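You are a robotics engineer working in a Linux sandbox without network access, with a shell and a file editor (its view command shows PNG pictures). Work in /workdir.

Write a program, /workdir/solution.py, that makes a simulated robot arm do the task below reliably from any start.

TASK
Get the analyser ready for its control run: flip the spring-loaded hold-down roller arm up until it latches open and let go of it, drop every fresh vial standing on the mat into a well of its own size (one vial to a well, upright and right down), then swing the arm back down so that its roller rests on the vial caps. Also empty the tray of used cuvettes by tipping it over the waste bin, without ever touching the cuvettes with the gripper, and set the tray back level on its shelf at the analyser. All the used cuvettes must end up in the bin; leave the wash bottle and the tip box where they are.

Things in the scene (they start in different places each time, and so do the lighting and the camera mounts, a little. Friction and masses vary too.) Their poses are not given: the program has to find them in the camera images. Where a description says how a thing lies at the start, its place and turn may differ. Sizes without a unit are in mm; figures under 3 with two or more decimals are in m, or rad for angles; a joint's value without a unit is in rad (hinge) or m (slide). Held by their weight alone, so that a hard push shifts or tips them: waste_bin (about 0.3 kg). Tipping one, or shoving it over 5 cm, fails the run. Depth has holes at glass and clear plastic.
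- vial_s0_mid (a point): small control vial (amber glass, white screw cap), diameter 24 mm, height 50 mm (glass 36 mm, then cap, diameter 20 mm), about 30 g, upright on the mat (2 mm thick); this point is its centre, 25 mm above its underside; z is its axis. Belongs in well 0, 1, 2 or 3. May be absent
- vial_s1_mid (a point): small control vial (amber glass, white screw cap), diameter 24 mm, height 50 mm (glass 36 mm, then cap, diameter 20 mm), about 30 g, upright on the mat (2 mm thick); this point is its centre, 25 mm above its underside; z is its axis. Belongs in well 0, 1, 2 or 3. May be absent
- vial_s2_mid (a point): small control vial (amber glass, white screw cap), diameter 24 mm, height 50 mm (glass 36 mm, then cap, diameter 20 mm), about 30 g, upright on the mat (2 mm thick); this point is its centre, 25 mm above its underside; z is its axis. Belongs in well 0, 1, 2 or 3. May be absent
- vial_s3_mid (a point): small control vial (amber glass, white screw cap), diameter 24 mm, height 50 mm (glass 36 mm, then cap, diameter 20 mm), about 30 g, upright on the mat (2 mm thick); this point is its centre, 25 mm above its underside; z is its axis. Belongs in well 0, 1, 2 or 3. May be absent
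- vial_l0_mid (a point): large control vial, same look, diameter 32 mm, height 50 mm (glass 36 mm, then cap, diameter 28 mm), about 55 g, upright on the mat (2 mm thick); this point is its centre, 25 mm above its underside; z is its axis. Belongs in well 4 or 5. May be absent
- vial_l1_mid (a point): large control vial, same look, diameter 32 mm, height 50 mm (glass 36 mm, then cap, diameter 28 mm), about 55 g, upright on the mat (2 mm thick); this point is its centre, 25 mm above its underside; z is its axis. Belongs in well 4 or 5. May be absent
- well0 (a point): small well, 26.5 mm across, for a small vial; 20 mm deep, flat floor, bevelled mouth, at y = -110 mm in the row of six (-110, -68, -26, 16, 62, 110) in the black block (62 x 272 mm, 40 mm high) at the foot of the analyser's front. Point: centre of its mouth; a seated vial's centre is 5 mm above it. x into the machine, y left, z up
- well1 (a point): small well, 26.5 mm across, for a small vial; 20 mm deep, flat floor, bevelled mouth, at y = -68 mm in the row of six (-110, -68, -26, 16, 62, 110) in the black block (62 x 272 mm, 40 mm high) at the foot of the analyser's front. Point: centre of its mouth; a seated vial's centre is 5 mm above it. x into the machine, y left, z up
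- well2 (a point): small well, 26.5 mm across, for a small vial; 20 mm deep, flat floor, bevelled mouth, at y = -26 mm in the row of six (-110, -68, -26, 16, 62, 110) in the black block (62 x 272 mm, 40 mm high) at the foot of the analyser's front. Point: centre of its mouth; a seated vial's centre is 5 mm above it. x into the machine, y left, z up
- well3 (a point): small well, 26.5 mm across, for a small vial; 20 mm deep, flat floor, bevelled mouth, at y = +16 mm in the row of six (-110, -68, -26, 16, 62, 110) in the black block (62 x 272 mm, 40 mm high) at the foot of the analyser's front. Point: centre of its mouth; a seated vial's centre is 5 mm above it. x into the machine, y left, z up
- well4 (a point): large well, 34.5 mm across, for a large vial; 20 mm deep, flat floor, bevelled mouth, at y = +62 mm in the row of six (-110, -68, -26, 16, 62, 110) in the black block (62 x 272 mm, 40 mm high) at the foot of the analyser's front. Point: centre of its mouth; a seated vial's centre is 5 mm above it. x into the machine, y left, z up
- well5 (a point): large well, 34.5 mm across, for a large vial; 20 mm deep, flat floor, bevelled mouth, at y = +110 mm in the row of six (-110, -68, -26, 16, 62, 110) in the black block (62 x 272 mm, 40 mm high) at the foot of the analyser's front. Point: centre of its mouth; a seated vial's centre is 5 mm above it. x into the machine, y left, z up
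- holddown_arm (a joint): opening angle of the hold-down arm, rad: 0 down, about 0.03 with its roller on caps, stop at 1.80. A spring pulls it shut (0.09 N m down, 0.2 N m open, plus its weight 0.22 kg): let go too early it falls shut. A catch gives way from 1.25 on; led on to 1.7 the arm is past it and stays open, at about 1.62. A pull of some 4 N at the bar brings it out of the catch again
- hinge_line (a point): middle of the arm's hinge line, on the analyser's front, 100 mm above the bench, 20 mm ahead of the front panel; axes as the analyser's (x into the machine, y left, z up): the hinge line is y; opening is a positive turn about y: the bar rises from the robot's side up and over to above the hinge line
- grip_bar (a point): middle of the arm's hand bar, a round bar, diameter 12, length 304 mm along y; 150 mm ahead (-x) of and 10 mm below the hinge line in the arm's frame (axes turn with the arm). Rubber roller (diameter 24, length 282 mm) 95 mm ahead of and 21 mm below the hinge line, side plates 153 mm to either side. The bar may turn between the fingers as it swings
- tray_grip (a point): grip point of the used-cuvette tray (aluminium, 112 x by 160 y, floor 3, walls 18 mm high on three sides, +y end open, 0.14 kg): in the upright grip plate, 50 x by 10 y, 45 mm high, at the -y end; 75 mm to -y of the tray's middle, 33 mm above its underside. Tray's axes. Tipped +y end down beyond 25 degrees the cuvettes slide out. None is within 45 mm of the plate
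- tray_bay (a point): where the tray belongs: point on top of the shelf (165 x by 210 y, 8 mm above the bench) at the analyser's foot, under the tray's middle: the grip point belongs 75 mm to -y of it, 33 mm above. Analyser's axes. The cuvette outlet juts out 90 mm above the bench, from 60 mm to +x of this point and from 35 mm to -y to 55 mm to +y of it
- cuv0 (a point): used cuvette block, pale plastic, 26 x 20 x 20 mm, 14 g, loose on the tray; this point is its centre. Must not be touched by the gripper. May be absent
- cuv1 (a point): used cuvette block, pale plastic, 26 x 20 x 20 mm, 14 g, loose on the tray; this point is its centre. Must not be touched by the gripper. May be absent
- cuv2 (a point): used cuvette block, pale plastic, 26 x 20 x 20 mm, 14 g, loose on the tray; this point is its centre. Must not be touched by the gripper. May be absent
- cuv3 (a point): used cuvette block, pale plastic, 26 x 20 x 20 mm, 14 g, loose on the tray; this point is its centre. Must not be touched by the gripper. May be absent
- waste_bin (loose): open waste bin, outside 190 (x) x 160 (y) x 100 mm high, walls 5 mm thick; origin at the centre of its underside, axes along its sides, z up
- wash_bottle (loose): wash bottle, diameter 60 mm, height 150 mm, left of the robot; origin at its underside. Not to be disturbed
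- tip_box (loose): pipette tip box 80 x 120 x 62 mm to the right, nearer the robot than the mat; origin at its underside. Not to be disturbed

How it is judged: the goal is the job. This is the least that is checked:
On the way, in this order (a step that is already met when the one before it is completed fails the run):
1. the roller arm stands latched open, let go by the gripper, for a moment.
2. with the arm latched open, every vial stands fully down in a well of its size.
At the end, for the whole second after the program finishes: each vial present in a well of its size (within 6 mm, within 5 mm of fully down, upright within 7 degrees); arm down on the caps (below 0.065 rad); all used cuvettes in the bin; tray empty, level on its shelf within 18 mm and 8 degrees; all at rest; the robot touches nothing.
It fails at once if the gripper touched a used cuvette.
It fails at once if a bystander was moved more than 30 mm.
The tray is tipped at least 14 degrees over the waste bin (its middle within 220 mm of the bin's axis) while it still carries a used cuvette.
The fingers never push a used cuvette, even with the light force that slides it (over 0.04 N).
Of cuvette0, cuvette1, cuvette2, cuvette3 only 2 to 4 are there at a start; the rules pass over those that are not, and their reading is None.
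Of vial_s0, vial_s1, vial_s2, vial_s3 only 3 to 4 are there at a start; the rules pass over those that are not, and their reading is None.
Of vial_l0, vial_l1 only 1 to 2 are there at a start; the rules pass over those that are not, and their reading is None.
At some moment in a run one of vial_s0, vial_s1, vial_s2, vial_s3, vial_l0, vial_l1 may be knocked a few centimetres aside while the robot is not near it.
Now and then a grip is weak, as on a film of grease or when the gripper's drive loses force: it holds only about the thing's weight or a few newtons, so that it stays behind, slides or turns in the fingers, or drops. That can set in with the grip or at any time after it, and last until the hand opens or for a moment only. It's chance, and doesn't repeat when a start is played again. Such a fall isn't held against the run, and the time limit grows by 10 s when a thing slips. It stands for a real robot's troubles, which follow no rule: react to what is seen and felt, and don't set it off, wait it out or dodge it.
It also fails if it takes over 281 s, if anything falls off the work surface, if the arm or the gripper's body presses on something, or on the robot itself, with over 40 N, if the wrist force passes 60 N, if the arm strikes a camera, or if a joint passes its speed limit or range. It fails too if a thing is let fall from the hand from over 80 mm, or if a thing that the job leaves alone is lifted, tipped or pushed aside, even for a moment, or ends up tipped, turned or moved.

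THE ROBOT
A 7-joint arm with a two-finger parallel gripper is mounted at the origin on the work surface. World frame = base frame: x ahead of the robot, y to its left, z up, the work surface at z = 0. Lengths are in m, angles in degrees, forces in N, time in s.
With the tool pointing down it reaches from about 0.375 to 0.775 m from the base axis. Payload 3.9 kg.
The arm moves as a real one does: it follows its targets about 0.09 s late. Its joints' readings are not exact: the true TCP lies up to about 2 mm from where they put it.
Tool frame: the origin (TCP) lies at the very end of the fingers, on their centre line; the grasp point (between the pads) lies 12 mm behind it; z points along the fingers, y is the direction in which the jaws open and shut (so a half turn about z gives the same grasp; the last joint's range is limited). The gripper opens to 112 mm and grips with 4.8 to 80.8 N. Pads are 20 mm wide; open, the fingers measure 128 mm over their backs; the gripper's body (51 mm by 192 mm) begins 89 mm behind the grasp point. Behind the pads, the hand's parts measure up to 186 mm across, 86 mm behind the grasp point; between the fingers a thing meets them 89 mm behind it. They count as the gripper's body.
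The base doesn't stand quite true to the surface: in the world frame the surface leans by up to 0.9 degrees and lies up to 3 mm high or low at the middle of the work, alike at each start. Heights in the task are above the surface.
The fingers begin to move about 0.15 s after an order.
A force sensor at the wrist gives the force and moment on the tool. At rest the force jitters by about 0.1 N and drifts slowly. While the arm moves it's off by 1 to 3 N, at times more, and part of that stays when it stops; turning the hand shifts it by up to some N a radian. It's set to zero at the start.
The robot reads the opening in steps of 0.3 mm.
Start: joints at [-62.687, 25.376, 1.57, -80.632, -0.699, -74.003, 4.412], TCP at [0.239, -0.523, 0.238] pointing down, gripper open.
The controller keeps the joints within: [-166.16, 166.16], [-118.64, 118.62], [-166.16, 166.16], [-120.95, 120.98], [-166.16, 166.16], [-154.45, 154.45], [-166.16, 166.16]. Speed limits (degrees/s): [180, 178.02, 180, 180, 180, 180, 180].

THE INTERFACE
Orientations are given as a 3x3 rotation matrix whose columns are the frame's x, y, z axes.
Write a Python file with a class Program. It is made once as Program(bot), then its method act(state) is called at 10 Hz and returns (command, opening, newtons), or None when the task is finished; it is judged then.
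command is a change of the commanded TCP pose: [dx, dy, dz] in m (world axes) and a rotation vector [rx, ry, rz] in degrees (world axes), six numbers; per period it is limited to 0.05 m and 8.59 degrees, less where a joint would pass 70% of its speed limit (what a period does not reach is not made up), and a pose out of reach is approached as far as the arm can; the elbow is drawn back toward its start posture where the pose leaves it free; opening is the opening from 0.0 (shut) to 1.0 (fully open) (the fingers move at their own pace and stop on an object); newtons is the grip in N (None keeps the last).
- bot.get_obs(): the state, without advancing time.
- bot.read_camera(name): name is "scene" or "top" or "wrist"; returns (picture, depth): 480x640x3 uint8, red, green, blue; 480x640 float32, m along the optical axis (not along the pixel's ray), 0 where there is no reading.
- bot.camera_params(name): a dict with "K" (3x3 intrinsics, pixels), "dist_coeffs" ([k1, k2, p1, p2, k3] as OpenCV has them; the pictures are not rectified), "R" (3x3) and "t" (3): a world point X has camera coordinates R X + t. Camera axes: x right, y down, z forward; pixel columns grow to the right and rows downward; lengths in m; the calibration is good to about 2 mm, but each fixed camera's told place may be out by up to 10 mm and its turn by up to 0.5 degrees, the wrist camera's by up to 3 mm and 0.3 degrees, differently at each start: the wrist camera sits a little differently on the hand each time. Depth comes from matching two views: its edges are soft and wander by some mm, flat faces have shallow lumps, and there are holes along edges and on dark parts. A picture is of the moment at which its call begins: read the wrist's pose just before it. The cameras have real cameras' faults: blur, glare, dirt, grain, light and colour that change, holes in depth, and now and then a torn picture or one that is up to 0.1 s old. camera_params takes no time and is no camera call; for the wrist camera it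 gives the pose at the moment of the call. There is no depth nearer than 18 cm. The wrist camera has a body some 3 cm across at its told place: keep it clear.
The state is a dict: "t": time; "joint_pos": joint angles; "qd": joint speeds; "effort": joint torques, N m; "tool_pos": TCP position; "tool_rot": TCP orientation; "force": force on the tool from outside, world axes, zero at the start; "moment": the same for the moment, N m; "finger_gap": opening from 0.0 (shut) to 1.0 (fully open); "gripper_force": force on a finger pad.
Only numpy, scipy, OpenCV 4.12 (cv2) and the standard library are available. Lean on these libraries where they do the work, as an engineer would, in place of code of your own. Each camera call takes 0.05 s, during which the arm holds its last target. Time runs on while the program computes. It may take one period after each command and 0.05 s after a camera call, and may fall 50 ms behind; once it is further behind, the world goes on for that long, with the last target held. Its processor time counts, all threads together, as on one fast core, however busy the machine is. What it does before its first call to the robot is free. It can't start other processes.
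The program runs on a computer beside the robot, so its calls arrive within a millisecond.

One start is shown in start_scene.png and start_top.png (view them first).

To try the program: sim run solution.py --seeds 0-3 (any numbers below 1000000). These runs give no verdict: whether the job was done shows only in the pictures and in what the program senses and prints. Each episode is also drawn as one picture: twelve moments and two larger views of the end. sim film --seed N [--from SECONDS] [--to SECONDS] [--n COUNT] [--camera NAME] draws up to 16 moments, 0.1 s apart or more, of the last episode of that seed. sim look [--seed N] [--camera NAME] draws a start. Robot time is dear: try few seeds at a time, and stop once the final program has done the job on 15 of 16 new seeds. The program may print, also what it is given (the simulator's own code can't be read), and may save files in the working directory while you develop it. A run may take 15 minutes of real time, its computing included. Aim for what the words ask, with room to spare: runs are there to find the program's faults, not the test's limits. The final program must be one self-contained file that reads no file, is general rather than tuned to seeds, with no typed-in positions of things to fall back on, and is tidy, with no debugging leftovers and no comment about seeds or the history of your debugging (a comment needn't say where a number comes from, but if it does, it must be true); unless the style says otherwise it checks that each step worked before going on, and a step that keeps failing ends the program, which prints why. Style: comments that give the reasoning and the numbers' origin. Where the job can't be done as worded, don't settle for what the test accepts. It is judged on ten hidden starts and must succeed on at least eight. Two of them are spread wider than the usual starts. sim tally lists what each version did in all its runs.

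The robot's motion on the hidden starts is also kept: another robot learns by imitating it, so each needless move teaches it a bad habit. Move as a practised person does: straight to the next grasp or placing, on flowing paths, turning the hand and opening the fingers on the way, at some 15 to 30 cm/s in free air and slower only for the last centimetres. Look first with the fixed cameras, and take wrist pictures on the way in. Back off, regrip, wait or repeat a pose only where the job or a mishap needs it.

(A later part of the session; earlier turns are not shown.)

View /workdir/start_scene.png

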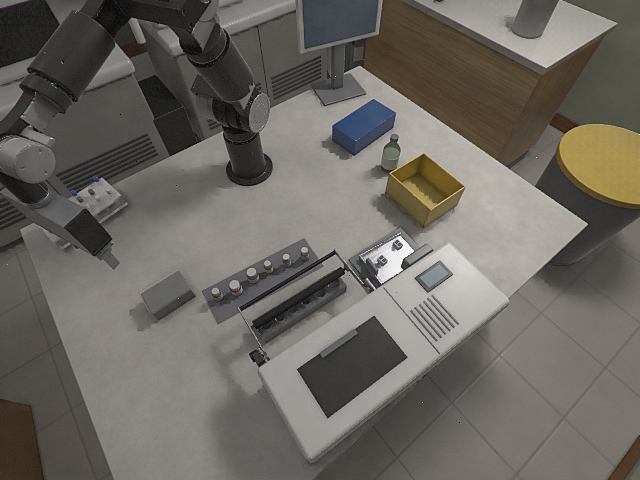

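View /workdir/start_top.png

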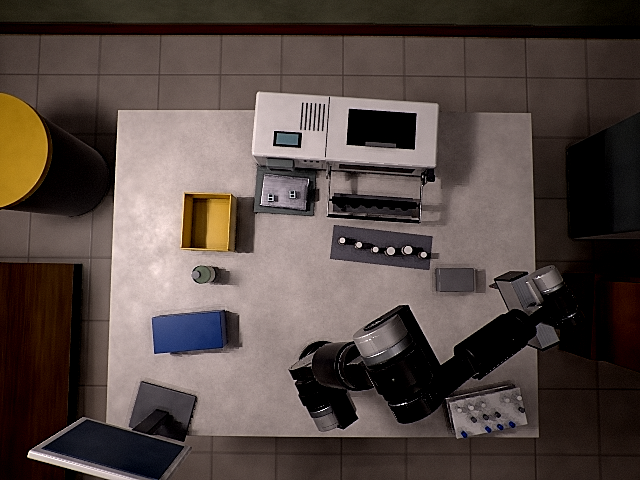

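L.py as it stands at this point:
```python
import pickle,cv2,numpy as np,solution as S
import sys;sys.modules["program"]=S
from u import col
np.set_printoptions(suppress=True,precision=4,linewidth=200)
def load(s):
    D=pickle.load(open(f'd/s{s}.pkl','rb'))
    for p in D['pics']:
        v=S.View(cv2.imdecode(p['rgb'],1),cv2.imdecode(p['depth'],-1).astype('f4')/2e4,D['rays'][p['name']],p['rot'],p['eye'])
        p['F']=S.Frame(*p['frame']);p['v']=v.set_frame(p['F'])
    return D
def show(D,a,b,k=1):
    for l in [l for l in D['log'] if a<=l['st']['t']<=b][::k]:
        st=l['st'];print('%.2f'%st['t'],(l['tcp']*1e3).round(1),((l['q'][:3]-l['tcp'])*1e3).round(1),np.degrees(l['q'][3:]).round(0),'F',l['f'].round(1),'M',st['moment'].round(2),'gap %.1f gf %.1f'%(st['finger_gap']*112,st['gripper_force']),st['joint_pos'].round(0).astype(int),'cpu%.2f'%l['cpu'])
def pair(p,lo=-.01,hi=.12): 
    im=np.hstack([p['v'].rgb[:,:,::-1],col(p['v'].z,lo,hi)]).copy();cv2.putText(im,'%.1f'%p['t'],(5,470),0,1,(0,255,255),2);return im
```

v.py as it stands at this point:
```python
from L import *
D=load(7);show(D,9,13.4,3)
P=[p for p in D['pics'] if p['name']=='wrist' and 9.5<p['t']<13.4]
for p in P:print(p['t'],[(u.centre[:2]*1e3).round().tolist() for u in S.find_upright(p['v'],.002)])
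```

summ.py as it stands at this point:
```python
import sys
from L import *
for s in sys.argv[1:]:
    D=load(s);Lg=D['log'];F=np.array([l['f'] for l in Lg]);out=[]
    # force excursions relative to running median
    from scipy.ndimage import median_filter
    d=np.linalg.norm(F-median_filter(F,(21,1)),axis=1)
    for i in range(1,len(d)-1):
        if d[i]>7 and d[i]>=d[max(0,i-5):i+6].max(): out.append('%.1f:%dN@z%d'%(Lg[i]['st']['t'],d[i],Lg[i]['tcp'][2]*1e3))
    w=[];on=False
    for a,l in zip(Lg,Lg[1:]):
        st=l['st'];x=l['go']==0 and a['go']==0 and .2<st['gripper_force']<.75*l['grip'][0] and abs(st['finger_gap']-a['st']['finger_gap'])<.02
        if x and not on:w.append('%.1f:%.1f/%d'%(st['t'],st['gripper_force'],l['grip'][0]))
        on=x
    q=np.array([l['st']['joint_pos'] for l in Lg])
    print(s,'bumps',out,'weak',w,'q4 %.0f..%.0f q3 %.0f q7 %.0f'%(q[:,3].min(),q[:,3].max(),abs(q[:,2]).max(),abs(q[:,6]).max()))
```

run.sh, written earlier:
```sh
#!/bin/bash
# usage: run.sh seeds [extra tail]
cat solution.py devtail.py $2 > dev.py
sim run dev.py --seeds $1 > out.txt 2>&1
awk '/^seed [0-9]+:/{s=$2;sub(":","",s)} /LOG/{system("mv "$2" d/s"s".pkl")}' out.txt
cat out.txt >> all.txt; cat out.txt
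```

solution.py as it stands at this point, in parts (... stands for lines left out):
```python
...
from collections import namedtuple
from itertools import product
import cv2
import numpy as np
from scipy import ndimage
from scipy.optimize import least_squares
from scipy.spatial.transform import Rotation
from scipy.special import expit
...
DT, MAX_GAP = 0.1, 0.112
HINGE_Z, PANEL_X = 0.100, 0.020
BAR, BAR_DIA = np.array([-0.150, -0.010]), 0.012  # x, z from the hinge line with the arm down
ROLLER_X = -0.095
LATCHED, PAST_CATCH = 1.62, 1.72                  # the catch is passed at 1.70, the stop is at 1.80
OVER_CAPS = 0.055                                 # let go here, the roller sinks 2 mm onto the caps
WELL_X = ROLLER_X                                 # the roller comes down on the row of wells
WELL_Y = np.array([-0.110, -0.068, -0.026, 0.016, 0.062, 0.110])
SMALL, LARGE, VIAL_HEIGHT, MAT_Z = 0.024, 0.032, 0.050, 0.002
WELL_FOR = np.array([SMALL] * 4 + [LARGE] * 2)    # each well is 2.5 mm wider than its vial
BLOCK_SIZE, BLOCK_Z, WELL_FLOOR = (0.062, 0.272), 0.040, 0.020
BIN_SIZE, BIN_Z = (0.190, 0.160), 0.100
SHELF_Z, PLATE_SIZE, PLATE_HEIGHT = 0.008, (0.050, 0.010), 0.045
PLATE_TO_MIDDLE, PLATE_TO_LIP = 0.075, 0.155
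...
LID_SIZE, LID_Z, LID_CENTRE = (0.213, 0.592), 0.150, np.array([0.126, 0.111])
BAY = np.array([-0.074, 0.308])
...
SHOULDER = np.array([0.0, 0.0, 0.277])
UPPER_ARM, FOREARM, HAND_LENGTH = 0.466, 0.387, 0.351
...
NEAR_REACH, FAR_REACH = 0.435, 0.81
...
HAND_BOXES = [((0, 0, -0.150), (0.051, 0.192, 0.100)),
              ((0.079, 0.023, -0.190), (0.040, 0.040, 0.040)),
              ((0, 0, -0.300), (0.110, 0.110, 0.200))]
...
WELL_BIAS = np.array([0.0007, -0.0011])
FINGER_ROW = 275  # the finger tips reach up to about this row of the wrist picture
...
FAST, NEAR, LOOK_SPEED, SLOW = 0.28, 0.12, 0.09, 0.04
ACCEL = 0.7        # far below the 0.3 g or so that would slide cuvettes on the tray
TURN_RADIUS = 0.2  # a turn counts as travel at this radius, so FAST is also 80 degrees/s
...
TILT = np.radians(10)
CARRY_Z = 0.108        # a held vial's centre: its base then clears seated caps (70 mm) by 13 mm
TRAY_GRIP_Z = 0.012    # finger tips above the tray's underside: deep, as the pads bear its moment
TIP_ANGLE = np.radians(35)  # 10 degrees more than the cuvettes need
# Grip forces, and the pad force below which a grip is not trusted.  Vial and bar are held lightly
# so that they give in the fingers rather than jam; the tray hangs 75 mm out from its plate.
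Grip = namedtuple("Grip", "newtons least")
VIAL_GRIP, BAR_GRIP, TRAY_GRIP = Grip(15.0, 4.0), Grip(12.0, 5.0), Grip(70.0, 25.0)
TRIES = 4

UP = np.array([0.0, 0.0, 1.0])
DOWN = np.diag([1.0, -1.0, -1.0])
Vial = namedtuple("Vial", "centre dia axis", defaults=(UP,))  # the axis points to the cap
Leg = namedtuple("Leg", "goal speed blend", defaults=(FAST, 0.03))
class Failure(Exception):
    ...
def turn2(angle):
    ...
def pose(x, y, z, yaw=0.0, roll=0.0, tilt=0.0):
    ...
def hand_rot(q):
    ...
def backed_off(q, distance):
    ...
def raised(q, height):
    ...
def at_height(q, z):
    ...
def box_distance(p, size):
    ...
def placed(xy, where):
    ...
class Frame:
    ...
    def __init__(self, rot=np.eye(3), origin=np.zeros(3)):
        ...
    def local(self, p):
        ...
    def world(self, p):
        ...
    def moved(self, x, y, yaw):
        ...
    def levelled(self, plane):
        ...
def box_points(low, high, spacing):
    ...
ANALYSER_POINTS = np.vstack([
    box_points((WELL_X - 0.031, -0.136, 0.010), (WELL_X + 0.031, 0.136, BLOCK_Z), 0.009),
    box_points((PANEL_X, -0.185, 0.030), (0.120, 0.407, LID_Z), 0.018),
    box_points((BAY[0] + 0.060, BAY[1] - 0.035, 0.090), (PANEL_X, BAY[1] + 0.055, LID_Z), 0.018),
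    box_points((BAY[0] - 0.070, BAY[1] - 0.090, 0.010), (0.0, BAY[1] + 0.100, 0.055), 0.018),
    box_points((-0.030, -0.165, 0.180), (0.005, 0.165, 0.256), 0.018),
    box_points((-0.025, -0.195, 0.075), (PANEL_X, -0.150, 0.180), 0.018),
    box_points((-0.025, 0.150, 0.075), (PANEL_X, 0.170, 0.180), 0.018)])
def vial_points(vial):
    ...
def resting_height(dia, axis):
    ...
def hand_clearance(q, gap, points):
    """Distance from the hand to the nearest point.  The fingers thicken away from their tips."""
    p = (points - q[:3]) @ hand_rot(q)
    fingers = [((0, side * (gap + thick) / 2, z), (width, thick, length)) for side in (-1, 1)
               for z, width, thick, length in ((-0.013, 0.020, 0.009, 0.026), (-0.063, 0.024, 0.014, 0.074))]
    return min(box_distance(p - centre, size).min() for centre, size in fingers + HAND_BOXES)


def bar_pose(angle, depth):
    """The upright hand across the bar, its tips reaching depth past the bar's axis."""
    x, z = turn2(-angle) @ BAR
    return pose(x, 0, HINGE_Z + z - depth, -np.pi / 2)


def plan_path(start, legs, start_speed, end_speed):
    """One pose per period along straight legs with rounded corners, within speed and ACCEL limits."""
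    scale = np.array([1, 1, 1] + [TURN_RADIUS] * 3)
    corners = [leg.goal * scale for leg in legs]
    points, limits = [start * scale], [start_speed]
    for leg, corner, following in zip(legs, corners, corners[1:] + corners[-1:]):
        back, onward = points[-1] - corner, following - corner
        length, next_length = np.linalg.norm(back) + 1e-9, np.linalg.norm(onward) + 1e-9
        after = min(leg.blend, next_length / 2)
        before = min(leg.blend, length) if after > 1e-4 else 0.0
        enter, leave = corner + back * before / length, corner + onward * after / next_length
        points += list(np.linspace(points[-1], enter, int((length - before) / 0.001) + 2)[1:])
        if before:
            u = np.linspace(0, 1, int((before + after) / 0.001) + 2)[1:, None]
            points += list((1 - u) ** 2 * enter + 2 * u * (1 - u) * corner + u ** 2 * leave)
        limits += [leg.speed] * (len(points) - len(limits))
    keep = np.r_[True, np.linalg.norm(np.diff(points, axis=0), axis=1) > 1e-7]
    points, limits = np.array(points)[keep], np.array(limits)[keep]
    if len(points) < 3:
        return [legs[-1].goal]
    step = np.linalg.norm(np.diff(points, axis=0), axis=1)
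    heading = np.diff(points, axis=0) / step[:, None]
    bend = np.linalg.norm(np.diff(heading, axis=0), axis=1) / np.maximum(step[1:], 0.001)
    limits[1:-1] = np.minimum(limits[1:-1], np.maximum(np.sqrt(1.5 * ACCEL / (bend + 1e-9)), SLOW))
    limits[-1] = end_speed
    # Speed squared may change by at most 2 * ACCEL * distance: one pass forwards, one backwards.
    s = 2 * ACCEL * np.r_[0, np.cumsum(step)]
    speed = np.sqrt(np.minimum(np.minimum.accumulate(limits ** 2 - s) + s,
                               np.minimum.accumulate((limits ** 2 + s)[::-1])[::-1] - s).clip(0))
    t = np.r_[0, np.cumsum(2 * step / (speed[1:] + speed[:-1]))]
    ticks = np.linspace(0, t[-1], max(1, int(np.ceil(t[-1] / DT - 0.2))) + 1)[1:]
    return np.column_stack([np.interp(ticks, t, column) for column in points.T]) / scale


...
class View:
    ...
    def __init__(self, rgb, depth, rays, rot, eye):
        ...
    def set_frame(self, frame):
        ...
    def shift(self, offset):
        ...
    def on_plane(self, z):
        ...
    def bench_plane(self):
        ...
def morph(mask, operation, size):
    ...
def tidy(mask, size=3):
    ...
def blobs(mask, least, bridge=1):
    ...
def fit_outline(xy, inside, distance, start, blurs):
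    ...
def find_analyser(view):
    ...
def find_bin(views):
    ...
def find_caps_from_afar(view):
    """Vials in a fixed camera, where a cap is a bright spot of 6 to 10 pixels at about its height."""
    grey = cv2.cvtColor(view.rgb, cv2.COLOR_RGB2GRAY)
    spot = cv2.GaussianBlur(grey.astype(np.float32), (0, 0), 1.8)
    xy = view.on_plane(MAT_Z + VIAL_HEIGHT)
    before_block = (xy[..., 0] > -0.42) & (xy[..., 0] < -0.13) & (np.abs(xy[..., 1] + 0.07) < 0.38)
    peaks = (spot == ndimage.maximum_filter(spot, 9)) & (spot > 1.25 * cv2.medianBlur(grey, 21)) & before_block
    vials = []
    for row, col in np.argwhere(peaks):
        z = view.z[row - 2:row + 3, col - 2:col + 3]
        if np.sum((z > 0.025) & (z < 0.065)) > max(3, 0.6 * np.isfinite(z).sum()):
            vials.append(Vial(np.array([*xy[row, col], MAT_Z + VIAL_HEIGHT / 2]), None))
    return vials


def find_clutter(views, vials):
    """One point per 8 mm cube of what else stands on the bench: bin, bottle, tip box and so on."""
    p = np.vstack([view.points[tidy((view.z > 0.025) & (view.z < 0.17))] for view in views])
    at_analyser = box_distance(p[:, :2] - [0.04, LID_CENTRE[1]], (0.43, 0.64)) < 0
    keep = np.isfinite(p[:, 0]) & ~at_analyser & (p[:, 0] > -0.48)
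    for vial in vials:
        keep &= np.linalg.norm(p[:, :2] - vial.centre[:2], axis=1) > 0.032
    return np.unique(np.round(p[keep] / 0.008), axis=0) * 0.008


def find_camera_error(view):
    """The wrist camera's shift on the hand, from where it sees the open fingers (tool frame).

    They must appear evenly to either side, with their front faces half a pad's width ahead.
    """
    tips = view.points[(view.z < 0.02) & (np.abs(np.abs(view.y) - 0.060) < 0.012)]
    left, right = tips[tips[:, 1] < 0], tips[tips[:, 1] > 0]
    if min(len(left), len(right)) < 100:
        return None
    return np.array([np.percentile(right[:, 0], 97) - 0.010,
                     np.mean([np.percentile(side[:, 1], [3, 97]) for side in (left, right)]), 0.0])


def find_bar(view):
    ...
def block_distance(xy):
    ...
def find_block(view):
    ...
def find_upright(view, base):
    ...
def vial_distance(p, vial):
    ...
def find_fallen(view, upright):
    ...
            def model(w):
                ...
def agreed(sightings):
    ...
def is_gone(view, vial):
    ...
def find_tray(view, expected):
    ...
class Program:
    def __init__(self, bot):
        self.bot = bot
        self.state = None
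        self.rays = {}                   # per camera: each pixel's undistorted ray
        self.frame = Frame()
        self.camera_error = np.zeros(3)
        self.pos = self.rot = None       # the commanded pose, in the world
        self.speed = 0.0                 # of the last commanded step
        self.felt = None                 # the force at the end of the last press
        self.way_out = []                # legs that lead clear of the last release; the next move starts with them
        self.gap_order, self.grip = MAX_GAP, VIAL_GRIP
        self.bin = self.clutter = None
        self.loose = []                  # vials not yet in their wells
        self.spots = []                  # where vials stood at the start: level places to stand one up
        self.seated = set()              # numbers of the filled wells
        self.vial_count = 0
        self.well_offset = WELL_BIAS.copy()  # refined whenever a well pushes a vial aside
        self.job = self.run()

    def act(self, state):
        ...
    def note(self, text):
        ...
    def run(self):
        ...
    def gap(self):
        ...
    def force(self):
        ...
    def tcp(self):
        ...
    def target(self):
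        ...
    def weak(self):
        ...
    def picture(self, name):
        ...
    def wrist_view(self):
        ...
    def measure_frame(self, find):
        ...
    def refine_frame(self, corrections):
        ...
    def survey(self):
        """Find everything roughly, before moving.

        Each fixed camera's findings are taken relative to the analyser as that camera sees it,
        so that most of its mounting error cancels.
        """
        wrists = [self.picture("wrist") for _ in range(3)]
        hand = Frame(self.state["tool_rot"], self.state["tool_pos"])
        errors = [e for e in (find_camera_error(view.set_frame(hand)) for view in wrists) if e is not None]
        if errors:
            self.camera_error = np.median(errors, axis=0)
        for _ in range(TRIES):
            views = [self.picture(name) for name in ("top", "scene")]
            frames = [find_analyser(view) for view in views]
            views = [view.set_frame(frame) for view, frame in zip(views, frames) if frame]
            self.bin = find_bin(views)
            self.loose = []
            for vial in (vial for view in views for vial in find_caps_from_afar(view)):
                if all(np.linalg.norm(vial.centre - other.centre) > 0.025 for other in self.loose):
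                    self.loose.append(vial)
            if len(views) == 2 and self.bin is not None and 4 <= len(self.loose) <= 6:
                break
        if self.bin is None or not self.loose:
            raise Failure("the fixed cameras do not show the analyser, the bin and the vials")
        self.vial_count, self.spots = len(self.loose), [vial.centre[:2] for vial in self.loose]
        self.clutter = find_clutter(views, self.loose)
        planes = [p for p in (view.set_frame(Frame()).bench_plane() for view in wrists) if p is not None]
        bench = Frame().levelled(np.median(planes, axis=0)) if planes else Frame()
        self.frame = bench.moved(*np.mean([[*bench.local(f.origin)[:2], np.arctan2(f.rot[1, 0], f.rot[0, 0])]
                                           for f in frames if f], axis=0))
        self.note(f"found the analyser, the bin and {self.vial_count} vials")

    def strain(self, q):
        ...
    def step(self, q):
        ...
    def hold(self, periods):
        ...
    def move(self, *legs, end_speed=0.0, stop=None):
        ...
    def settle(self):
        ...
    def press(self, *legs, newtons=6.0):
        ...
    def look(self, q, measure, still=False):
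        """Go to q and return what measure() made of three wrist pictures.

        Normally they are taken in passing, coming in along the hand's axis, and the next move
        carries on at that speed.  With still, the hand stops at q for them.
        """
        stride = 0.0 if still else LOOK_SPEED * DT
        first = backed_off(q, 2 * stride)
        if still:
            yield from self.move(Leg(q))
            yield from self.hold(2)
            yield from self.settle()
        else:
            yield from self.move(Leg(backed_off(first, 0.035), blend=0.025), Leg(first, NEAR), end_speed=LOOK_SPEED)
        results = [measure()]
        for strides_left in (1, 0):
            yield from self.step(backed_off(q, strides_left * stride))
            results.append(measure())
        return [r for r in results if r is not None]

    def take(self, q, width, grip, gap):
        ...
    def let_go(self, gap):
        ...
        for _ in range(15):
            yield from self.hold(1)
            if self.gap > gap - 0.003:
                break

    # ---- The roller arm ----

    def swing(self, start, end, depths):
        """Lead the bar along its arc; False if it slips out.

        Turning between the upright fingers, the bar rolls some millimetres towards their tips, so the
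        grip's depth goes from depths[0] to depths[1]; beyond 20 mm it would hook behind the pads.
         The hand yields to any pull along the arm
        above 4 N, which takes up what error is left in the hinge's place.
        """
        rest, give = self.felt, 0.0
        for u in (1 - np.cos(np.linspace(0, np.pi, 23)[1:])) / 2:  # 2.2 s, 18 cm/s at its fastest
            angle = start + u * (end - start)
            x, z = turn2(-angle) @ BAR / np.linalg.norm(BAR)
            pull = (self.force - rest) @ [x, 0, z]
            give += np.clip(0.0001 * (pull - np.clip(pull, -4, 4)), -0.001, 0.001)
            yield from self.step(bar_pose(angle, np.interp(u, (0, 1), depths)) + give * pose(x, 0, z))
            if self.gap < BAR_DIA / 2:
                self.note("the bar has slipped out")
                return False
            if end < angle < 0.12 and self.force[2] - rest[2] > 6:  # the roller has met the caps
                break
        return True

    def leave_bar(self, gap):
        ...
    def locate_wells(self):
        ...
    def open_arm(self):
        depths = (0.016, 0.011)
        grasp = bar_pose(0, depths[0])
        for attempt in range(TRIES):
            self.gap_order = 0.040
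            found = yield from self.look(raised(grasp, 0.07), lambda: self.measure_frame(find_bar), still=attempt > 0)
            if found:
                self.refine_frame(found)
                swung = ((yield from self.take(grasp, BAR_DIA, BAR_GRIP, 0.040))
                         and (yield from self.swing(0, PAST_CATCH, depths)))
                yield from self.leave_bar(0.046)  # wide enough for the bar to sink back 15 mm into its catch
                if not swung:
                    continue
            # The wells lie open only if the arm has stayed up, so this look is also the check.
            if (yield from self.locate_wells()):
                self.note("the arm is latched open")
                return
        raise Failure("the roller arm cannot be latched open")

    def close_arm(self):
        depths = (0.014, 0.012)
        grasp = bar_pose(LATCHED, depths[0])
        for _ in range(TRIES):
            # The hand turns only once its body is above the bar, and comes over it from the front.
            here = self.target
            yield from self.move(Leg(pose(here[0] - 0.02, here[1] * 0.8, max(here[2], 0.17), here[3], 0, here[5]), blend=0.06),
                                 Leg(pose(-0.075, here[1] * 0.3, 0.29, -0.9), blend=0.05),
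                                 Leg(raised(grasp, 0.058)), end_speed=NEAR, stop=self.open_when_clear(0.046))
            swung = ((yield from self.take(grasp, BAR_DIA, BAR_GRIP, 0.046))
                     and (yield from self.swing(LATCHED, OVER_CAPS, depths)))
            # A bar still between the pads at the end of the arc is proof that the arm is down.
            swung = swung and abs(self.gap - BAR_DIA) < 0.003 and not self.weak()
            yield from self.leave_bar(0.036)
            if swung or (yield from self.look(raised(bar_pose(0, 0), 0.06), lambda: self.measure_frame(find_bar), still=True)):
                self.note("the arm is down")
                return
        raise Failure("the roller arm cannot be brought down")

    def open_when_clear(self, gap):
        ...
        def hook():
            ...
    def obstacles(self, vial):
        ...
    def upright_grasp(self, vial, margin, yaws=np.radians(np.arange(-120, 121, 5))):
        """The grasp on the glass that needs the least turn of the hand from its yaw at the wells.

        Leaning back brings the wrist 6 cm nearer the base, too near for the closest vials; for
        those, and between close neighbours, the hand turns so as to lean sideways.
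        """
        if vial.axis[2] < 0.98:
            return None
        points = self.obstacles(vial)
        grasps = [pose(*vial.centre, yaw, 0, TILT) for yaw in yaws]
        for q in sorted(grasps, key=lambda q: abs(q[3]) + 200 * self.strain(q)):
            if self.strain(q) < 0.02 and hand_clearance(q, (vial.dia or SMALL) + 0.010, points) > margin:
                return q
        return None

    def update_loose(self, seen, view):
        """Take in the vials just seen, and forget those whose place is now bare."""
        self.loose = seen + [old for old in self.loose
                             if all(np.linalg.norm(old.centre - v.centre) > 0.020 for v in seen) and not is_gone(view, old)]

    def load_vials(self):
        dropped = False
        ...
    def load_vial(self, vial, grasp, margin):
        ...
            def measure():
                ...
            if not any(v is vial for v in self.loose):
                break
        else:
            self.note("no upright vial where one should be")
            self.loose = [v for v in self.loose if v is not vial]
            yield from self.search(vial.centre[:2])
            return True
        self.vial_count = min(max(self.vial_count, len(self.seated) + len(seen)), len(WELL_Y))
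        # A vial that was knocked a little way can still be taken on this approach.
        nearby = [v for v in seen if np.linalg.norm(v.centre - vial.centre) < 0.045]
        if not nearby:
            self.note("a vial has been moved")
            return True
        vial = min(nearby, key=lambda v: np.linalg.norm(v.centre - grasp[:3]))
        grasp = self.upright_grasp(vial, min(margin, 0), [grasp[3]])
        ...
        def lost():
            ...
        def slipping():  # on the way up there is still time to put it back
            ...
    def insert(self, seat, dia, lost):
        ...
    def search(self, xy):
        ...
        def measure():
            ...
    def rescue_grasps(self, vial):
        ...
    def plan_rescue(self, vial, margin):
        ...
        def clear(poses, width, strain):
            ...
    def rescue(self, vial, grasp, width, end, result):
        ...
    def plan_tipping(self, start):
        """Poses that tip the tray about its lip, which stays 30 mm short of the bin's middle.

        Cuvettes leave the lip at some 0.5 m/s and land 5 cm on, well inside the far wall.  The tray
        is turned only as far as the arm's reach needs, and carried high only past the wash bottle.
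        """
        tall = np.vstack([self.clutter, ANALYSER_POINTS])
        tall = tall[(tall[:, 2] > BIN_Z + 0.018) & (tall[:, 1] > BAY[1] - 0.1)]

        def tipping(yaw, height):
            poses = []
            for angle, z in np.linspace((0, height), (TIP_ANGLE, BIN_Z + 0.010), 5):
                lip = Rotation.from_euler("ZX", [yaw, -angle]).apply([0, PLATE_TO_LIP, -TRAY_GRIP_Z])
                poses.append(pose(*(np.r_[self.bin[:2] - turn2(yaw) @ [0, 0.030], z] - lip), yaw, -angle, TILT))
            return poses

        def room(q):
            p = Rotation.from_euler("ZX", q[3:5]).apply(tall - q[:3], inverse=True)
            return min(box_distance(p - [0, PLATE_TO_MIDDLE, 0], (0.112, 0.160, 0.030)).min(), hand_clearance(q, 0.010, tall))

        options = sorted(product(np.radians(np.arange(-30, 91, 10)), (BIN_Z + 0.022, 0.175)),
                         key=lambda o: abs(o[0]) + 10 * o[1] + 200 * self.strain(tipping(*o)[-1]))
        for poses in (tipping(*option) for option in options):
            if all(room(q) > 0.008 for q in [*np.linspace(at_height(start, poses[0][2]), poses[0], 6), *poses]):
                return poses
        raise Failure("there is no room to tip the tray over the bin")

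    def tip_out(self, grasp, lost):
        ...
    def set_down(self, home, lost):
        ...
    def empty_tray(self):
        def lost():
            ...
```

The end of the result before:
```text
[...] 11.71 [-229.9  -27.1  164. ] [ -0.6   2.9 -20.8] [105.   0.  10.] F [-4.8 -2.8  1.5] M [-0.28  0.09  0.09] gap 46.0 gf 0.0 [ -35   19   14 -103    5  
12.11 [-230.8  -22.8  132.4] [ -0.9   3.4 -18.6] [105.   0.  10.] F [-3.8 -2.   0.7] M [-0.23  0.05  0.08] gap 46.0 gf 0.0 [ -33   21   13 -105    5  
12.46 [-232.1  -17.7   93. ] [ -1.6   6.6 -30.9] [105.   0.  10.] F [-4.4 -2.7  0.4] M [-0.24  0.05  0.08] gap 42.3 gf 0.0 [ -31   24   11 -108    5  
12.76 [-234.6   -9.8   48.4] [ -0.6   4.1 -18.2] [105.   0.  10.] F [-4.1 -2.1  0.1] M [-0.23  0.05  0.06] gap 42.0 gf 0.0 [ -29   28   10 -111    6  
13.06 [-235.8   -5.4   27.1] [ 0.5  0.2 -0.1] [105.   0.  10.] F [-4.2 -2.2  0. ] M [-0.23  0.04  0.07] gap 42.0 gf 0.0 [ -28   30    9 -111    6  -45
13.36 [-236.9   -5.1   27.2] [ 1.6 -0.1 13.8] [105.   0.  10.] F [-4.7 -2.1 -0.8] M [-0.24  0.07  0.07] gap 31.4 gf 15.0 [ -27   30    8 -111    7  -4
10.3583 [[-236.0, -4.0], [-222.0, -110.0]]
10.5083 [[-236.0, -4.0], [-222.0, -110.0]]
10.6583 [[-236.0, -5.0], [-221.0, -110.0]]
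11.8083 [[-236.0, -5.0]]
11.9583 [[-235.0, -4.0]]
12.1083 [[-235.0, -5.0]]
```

```bash
cd /workdir; cat > v.py <<'E'
from L import *
T=[]
for s in (7,6,8,9,1,4):
    D=load(s)
    p=S.Program(None);it=iter(D['pics']);p.picture=lambda n:next(it)['v'];p.state=D['log'][0]['st'];p.survey();p.frame=D['pics'][11]['F']
    im=np.zeros((400,800,3),'u1');f=lambda x:(int((.8-x[1])*550),int((.15-x[0])*550))
    for c in p.clutter[np.argsort(p.clutter[:,2])]:cv2.circle(im,f(c),1,col(np.array([[c[2]]]),0,.17)[0,0].tolist(),-1)
    for v in p.loose:cv2.circle(im,f(v.centre),7,(255,255,255),1)
    T.append(im)
    if s==7:
        v=min(p.loose,key=lambda v:abs(v.centre[1]));p.loose=[x for x in p.loose if x is not v];v=S.Vial(np.array([-.2358,-.0045,.027]),.032);pts=p.obstacles(v)
        for y in range(30,121,10):
            q=S.pose(*v.centre,np.radians(y),0,S.TILT);print(y,round(p.strain(q),4),round(S.hand_clearance(q,.042,pts),4),round(S.hand_clearance(q,.042,p.clutter),4))
cv2.imwrite('a.png',np.vstack([np.hstack(T[i:i+2]) for i in(0,2,4)]))
E
python3 v.py | cut -c1-150
```

View /workdir/a.png

```text
  0.0 s  found the analyser, the bin and 6 vials
30 0.0183 0.0029 0.0056
40 0.0095 0.0006 0.0011
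50 0.0 -0.0004 -0.0004
60 0.0 -0.0008 -0.0008
70 0.0 -0.002 -0.002
80 0.0 -0.0014 -0.0014
90 0.0 -0.0018 -0.0018
100 0.0 0.0001 0.0001
110 0.0 0.0045 0.0045
120 0.0132 0.0086 0.0086
  0.0 s  found the analyser, the bin and 6 vials
  0.0 s  found the analyser, the bin and 4 vials
  0.0 s  found the analyser, the bin and 5 vials
  0.0 s  found the analyser, the bin and 4 vials
  0.0 s  found the analyser, the bin and 5 vials
```

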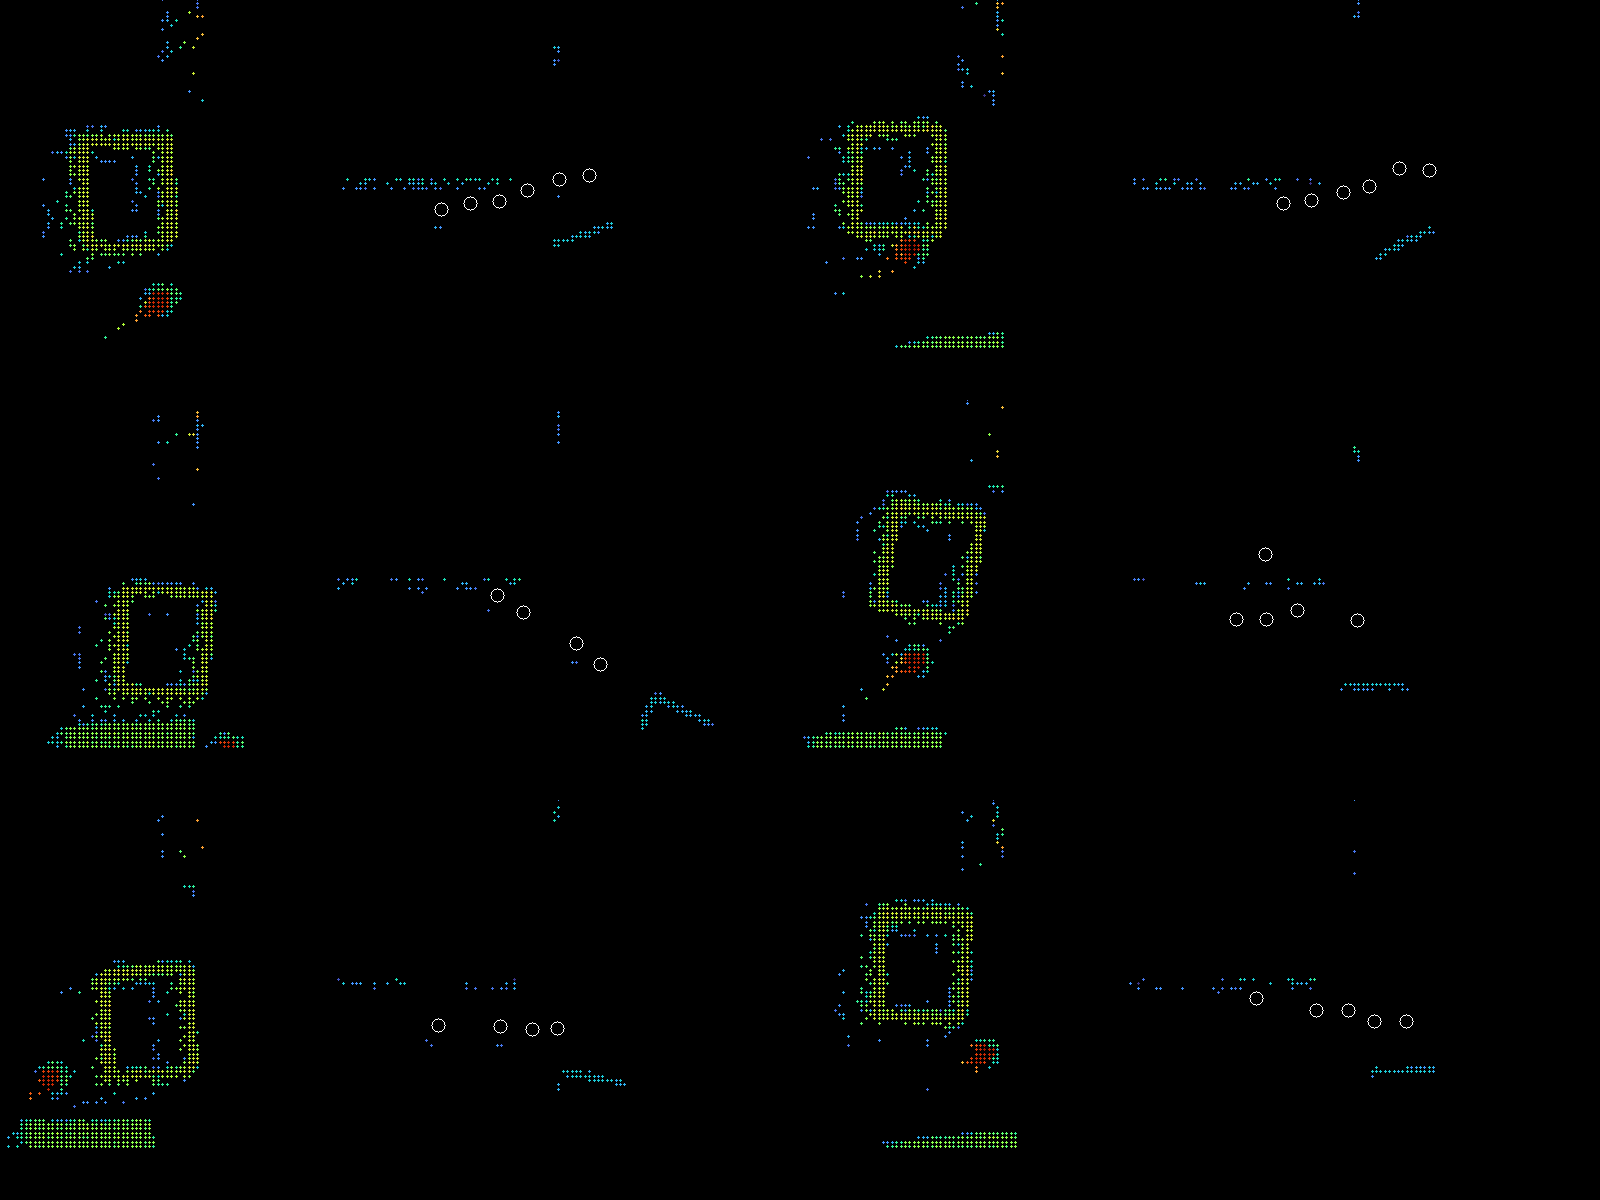

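```bash
cd /workdir; cat > ed.py <<'E'
s=open('/workdir/solution.py').read()
def rep(a,b):
    global s
    assert s.count(a)==1,(s.count(a),a)
    s=s.replace(a,b)
def span(a,b,new):
    global s
    i=s.index(a);j=s.index(b,i);s=s[:i]+new+s[j:]
def save(): open('/workdir/solution.py','w').write(s)
E
python3 - <<'E'
exec(open('ed.py').read())
span("def find_clutter(","def find_camera_error",'''def find_clutter(views, vials):
    """One point per 8 mm cube of what else stands on the bench: bin, bottle, tip box and so on."""
    points = []
    for view in views:
        # Soft depth edges trail false points through the air; they show as steep steps in depth.
        depth = np.nan_to_num(view.depth, nan=9.0)
        smooth = cv2.medianBlur(depth, 3)
        steep = cv2.morphologyEx(smooth, cv2.MORPH_GRADIENT, np.ones((3, 3), np.uint8)) > 0.025
        points.append(view.points[(view.z > 0.025) & (view.z < 0.17) & (np.abs(depth - smooth) < 0.008) & ~steep])
    p = np.vstack(points)
    keep = (p[:, 0] > -0.48) & (box_distance(p[:, :2] - [0.03, LID_CENTRE[1]], (0.46, 0.64)) > 0)  # not the analyser
    for vial in vials:
        keep &= np.linalg.norm(p[:, :2] - vial.centre[:2], axis=1) > 0.04
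    return np.unique(np.round(p[keep] / 0.008), axis=0) * 0.008


''')
rep('''    before_block = (xy[..., 0] > -0.42) & (xy[..., 0] < -0.13) & (np.abs(xy[..., 1] + 0.07) < 0.38)
''','''    x, y = np.moveaxis(xy, -1, 0)
    # In front of the analyser, but not under the arm, where the bench shows as bright spots between dark parts.
    before_block = (x > -0.42) & (x < np.where(y > -0.17, BAR[0] - 0.008, WELL_X)) & (np.abs(y + 0.07) < 0.38)
''')
span('''            self.loose = []
            for vial in (vial for view''','''        self.clutter = find''','''            self.loose, sightings = [], [vial for view in views for vial in find_caps_from_afar(view)]
            for vial in sightings:
                if all(np.linalg.norm(vial.centre - other.centre) > 0.025 for other in self.loose):
                    self.loose.append(vial)
            if len(views) == 2 and self.bin is not None and 4 <= len(self.loose) <= 6:
                break
        if self.bin is None or not self.loose:
            raise Failure("the fixed cameras do not show the analyser, the bin and the vials")
        # A vial that only one camera shows is looked at, but counted only once the wrist has seen it.
        self.vial_count = len(sightings) - len(self.loose)
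        self.spots = [vial.centre[:2] for vial in self.loose]
''')
rep('''the bin and {self.vial_count} vials")''','''the bin and {len(self.loose)} vials")''')
rep('''        self.vial_count = min(max(self.vial_count, len(self.seated) + len(seen)), len(WELL_Y))
''','')
rep('''and not is_gone(view, old)]
''','''and not is_gone(view, old)]
        known = len(self.seated) + sum(v.dia is not None for v in self.loose)
        self.vial_count = min(max(self.vial_count, known), len(WELL_Y))
''')
rep("(vial.dia or SMALL) + 0.010","(vial.dia or LARGE) + 0.010")
rep("Leg(backed_off(first, 0.035), blend=0.025)","Leg(backed_off(first, 0.028), blend=0.03)")
rep("Grip(15.0, 4.0)","Grip(15.0, 3.0)")
# swing
rep("        depths = (0.016, 0.011)\n        grasp = bar_pose(0, depths[0])","        grasp = bar_pose(0)")
rep("        depths = (0.014, 0.012)\n        grasp = bar_pose(LATCHED, depths[0])","        grasp = bar_pose(LATCHED)")
rep("PAST_CATCH, depths)","PAST_CATCH)");rep("OVER_CAPS, depths)","OVER_CAPS)")
rep("raised(bar_pose(0, 0), 0.06)","raised(bar_pose(0), 0.07)")
span("def bar_pose(","def plan_path",'''def bar_pose(angle):
    """The upright hand across the bar.  With the tips 14 mm past its axis it is near the pads' middle."""
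    x, z = turn2(-angle) @ BAR
    return pose(x, 0, HINGE_Z + z - 0.014, -np.pi / 2)


''')
span("    def swing(","            if self.gap < BAR_DIA / 2",'''    def swing(self, start, end):
        """Lead the bar along its arc; False if it slips out.

        Turning between the upright fingers, the bar rolls along a pad by up to 6 mm per radian.  The
        hand yields to any pull along the arm beyond the sensor's 2.5 N of error, and so follows it.
        """
        rest, give = self.felt, 0.0
        for u in (1 - np.cos(np.linspace(0, np.pi, 23)[1:])) / 2:  # 2.2 s, 18 cm/s at its fastest
            angle = start + u * (end - start)
            x, z = turn2(-angle) @ BAR / np.linalg.norm(BAR)
            pull = (self.force - rest) @ [x, 0, z]
            give += np.clip(0.00018 * (pull - np.clip(pull, -2.5, 2.5)), -0.0015, 0.0015)
            yield from self.step(bar_pose(angle) + give * pose(x, 0, z))
''')
rep("if all(room(q) > 0.008","if all(room(q) > 0.010")
save()
E
python3 v.py | head -11
cat > exp3.py <<'E'
_Q=Program
class Program(_Q):
    n=0; drop=0; armed=True; carries=0
    def act(s,st):
        r=super().act(st)
        if r is None: return r
        holding=s.gap_order==0 and .018<s.gap<.034 and abs(s.target[5]-TILT)<.01
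        if s.gap_order>0: s.armed=True
        if holding and s.armed and s.n<2 and s.tcp[2]>.09 and s.tcp[0]>(-.2,-.125)[s.n] and len(s.seated)>=1+2*s.n:
            s.drop=2; s.n+=1; s.armed=False; print('INJECT drop',s.tcp.round(3))
        if s.drop: s.drop-=1; return r[0],.34,r[2]
        return r
E
./run.sh 10,11,12,13 exp3.py;  python3 summ.py 10 11 12 13
```

View /workdir/a.png

```text
  0.0 s  found the analyser, the bin and 6 vials
30 0.0183 0.0029 0.1512
40 0.0095 0.0006 0.1627
50 0.0 0.0017 0.1763
60 0.0 0.0061 0.1865
70 0.0 0.0117 0.1913
80 0.0 0.0167 0.1905
90 0.0 0.0207 0.184
100 0.0 0.025 0.1723
110 0.0 0.0264 0.159
120 0.0132 0.022 0.1484
seed 10: ran (65.26 s, 0.41 s of it while the program computed)
  peaks (forces smoothed over 0.04 s; joint_speed as a share of its limit): {'wrist_N': 18.23, 'joint_speed': 0.69}
  printed:
      0.0 s  found the analyser, the bin and 5 vials
      9.0 s  the arm is latched open
     14.0 s  the vial does not go into its well
     14.0 s  putting the vial back to take it afresh
     15.6 s  the vial stayed behind
     18.3 s  a vial has been moved
     22.7 s  vial in well 2
    INJECT drop [-0.136  0.007  0.099]
     26.7 s  the vial has dropped
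     29.0 s  1 vials seated, 3 loose, 0 of them fallen
     30.6 s  1 vials seated, 4 loose, 1 of them fallen
     35.4 s  vial in well 4
     41.9 s  vial in well 5
    INJECT drop [-0.123 -0.159  0.109]
     47.5 s  the vial has dropped
     49.8 s  3 vials seated, 2 loose, 2 of them fallen
     49.8 s  picking up a stray vial
     63.4 s  vial in well 0
     63.7 s  stopped: the remaining vials lie where the hand cannot get at them
    LOG d/r736626721.pkl
seed 11: ran (38.1 s, 0.15 s of it while the program computed)
  peaks (forces smoothed over 0.04 s; joint_speed as a share of its limit): {'wrist_N': 9.02, 'joint_speed': 0.51}
  printed:
      0.0 s  found the analyser, the bin and 4 vials
      8.9 s  the arm is latched open
     14.6 s  vial in well 4
    INJECT drop [-0.185 -0.127  0.113]
     19.9 s  the vial has dropped
     22.2 s  1 vials seated, 3 loose, 1 of them fallen
     24.8 s  putting the vial back to take it afresh
     25.2 s  the vial stayed behind
     30.4 s  vial in well 0
     36.3 s  vial in well 1
     36.6 s  stopped: the remaining vials lie where the hand cannot get at them
    LOG d/r671603170.pkl
seed 12: stopped at 24.99 s: the force at the wrist passed 60 N (24.99 s, 0.15 s of it while the program computed)
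  peaks (forces smoothed over 0.04 s; joint_speed as a share of its limit): {'wrist_N': 62.7, 'joint_speed': 0.59}
  printed:
      0.0 s  found the analyser, the bin and 5 vials
      9.0 s  the arm is latched open
     14.4 s  vial in well 4
    INJECT drop [-0.19   0.06   0.111]
     19.4 s  the vial has dropped
     21.6 s  1 vials seated, 4 loose, 1 of them fallen
     24.7 s  putting the vial back to take it afresh
seed 13: stopped at 70.88 s: the force at the wrist passed 60 N (70.88 s, 0.13 s of it while the program computed)
  peaks (forces smoothed over 0.04 s; joint_speed as a share of its limit): {'wrist_N': 61.8, 'joint_speed': 0.69}
  printed:
      0.0 s  found the analyser, the bin and 4 vials
      8.8 s  the arm is latched open
     13.0 s  vial in well 3
    INJECT drop [-0.194  0.097  0.099]
     17.4 s  the vial has dropped
     19.6 s  1 vials seated, 3 loose, 1 of them fallen
     24.5 s  vial in well 4
     30.3 s  vial in well 2
     30.6 s  picking up a stray vial
     38.4 s  3 vials seated, 1 loose, 1 of them fallen
     38.4 s  picking up a stray vial
     50.7 s  missed the vial
     54.7 s  missed the vial
     58.6 s  missed the vial
     62.6 s  missed the vial
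     66.5 s  missed the vial
    INJECT drop [-0.119 -0.028  0.093]
     70.8 s  the vial has dropped
     70.9 s  stopped: the hand has run into something
seed 10 drawn, picture: /workdir/pics/film_26_10.png
seed 11 drawn, picture: /workdir/pics/film_26_11.png
seed 12 drawn, picture: /workdir/pics/film_26_12.png
seed 13 drawn, picture: /workdir/pics/film_26_13.png
4 run
10 bumps ['4.8:7N@z138', '12.8:8N@z64', '13.6:10N@z64', '22.1:8N@z65', '56.9:12N@z25', '61.2:7N@z25'] weak [] q4 -116..-51 q3 36 q7 136
11 bumps ['4.8:10N@z151', '6.0:7N@z244', '14.7:9N@z46'] weak ['24.7:6.2/15'] q4 -118..-57 q3 13 q7 106
Traceback (most recent call last):
  File "/workdir/summ.py", line 4, in <module>
    D=load(s);Lg=D['log'];F=np.array([l['f'] for l in Lg]);out=[]
  File "/workdir/L.py", line 6, in load
    D=pickle.load(open(f'd/s{s}.pkl','rb'))
                  ~~~~^^^^^^^^^^^^^^^^^^^^
FileNotFoundError: [Errno 2] No such file or directory: 'd/s12.pkl'
```

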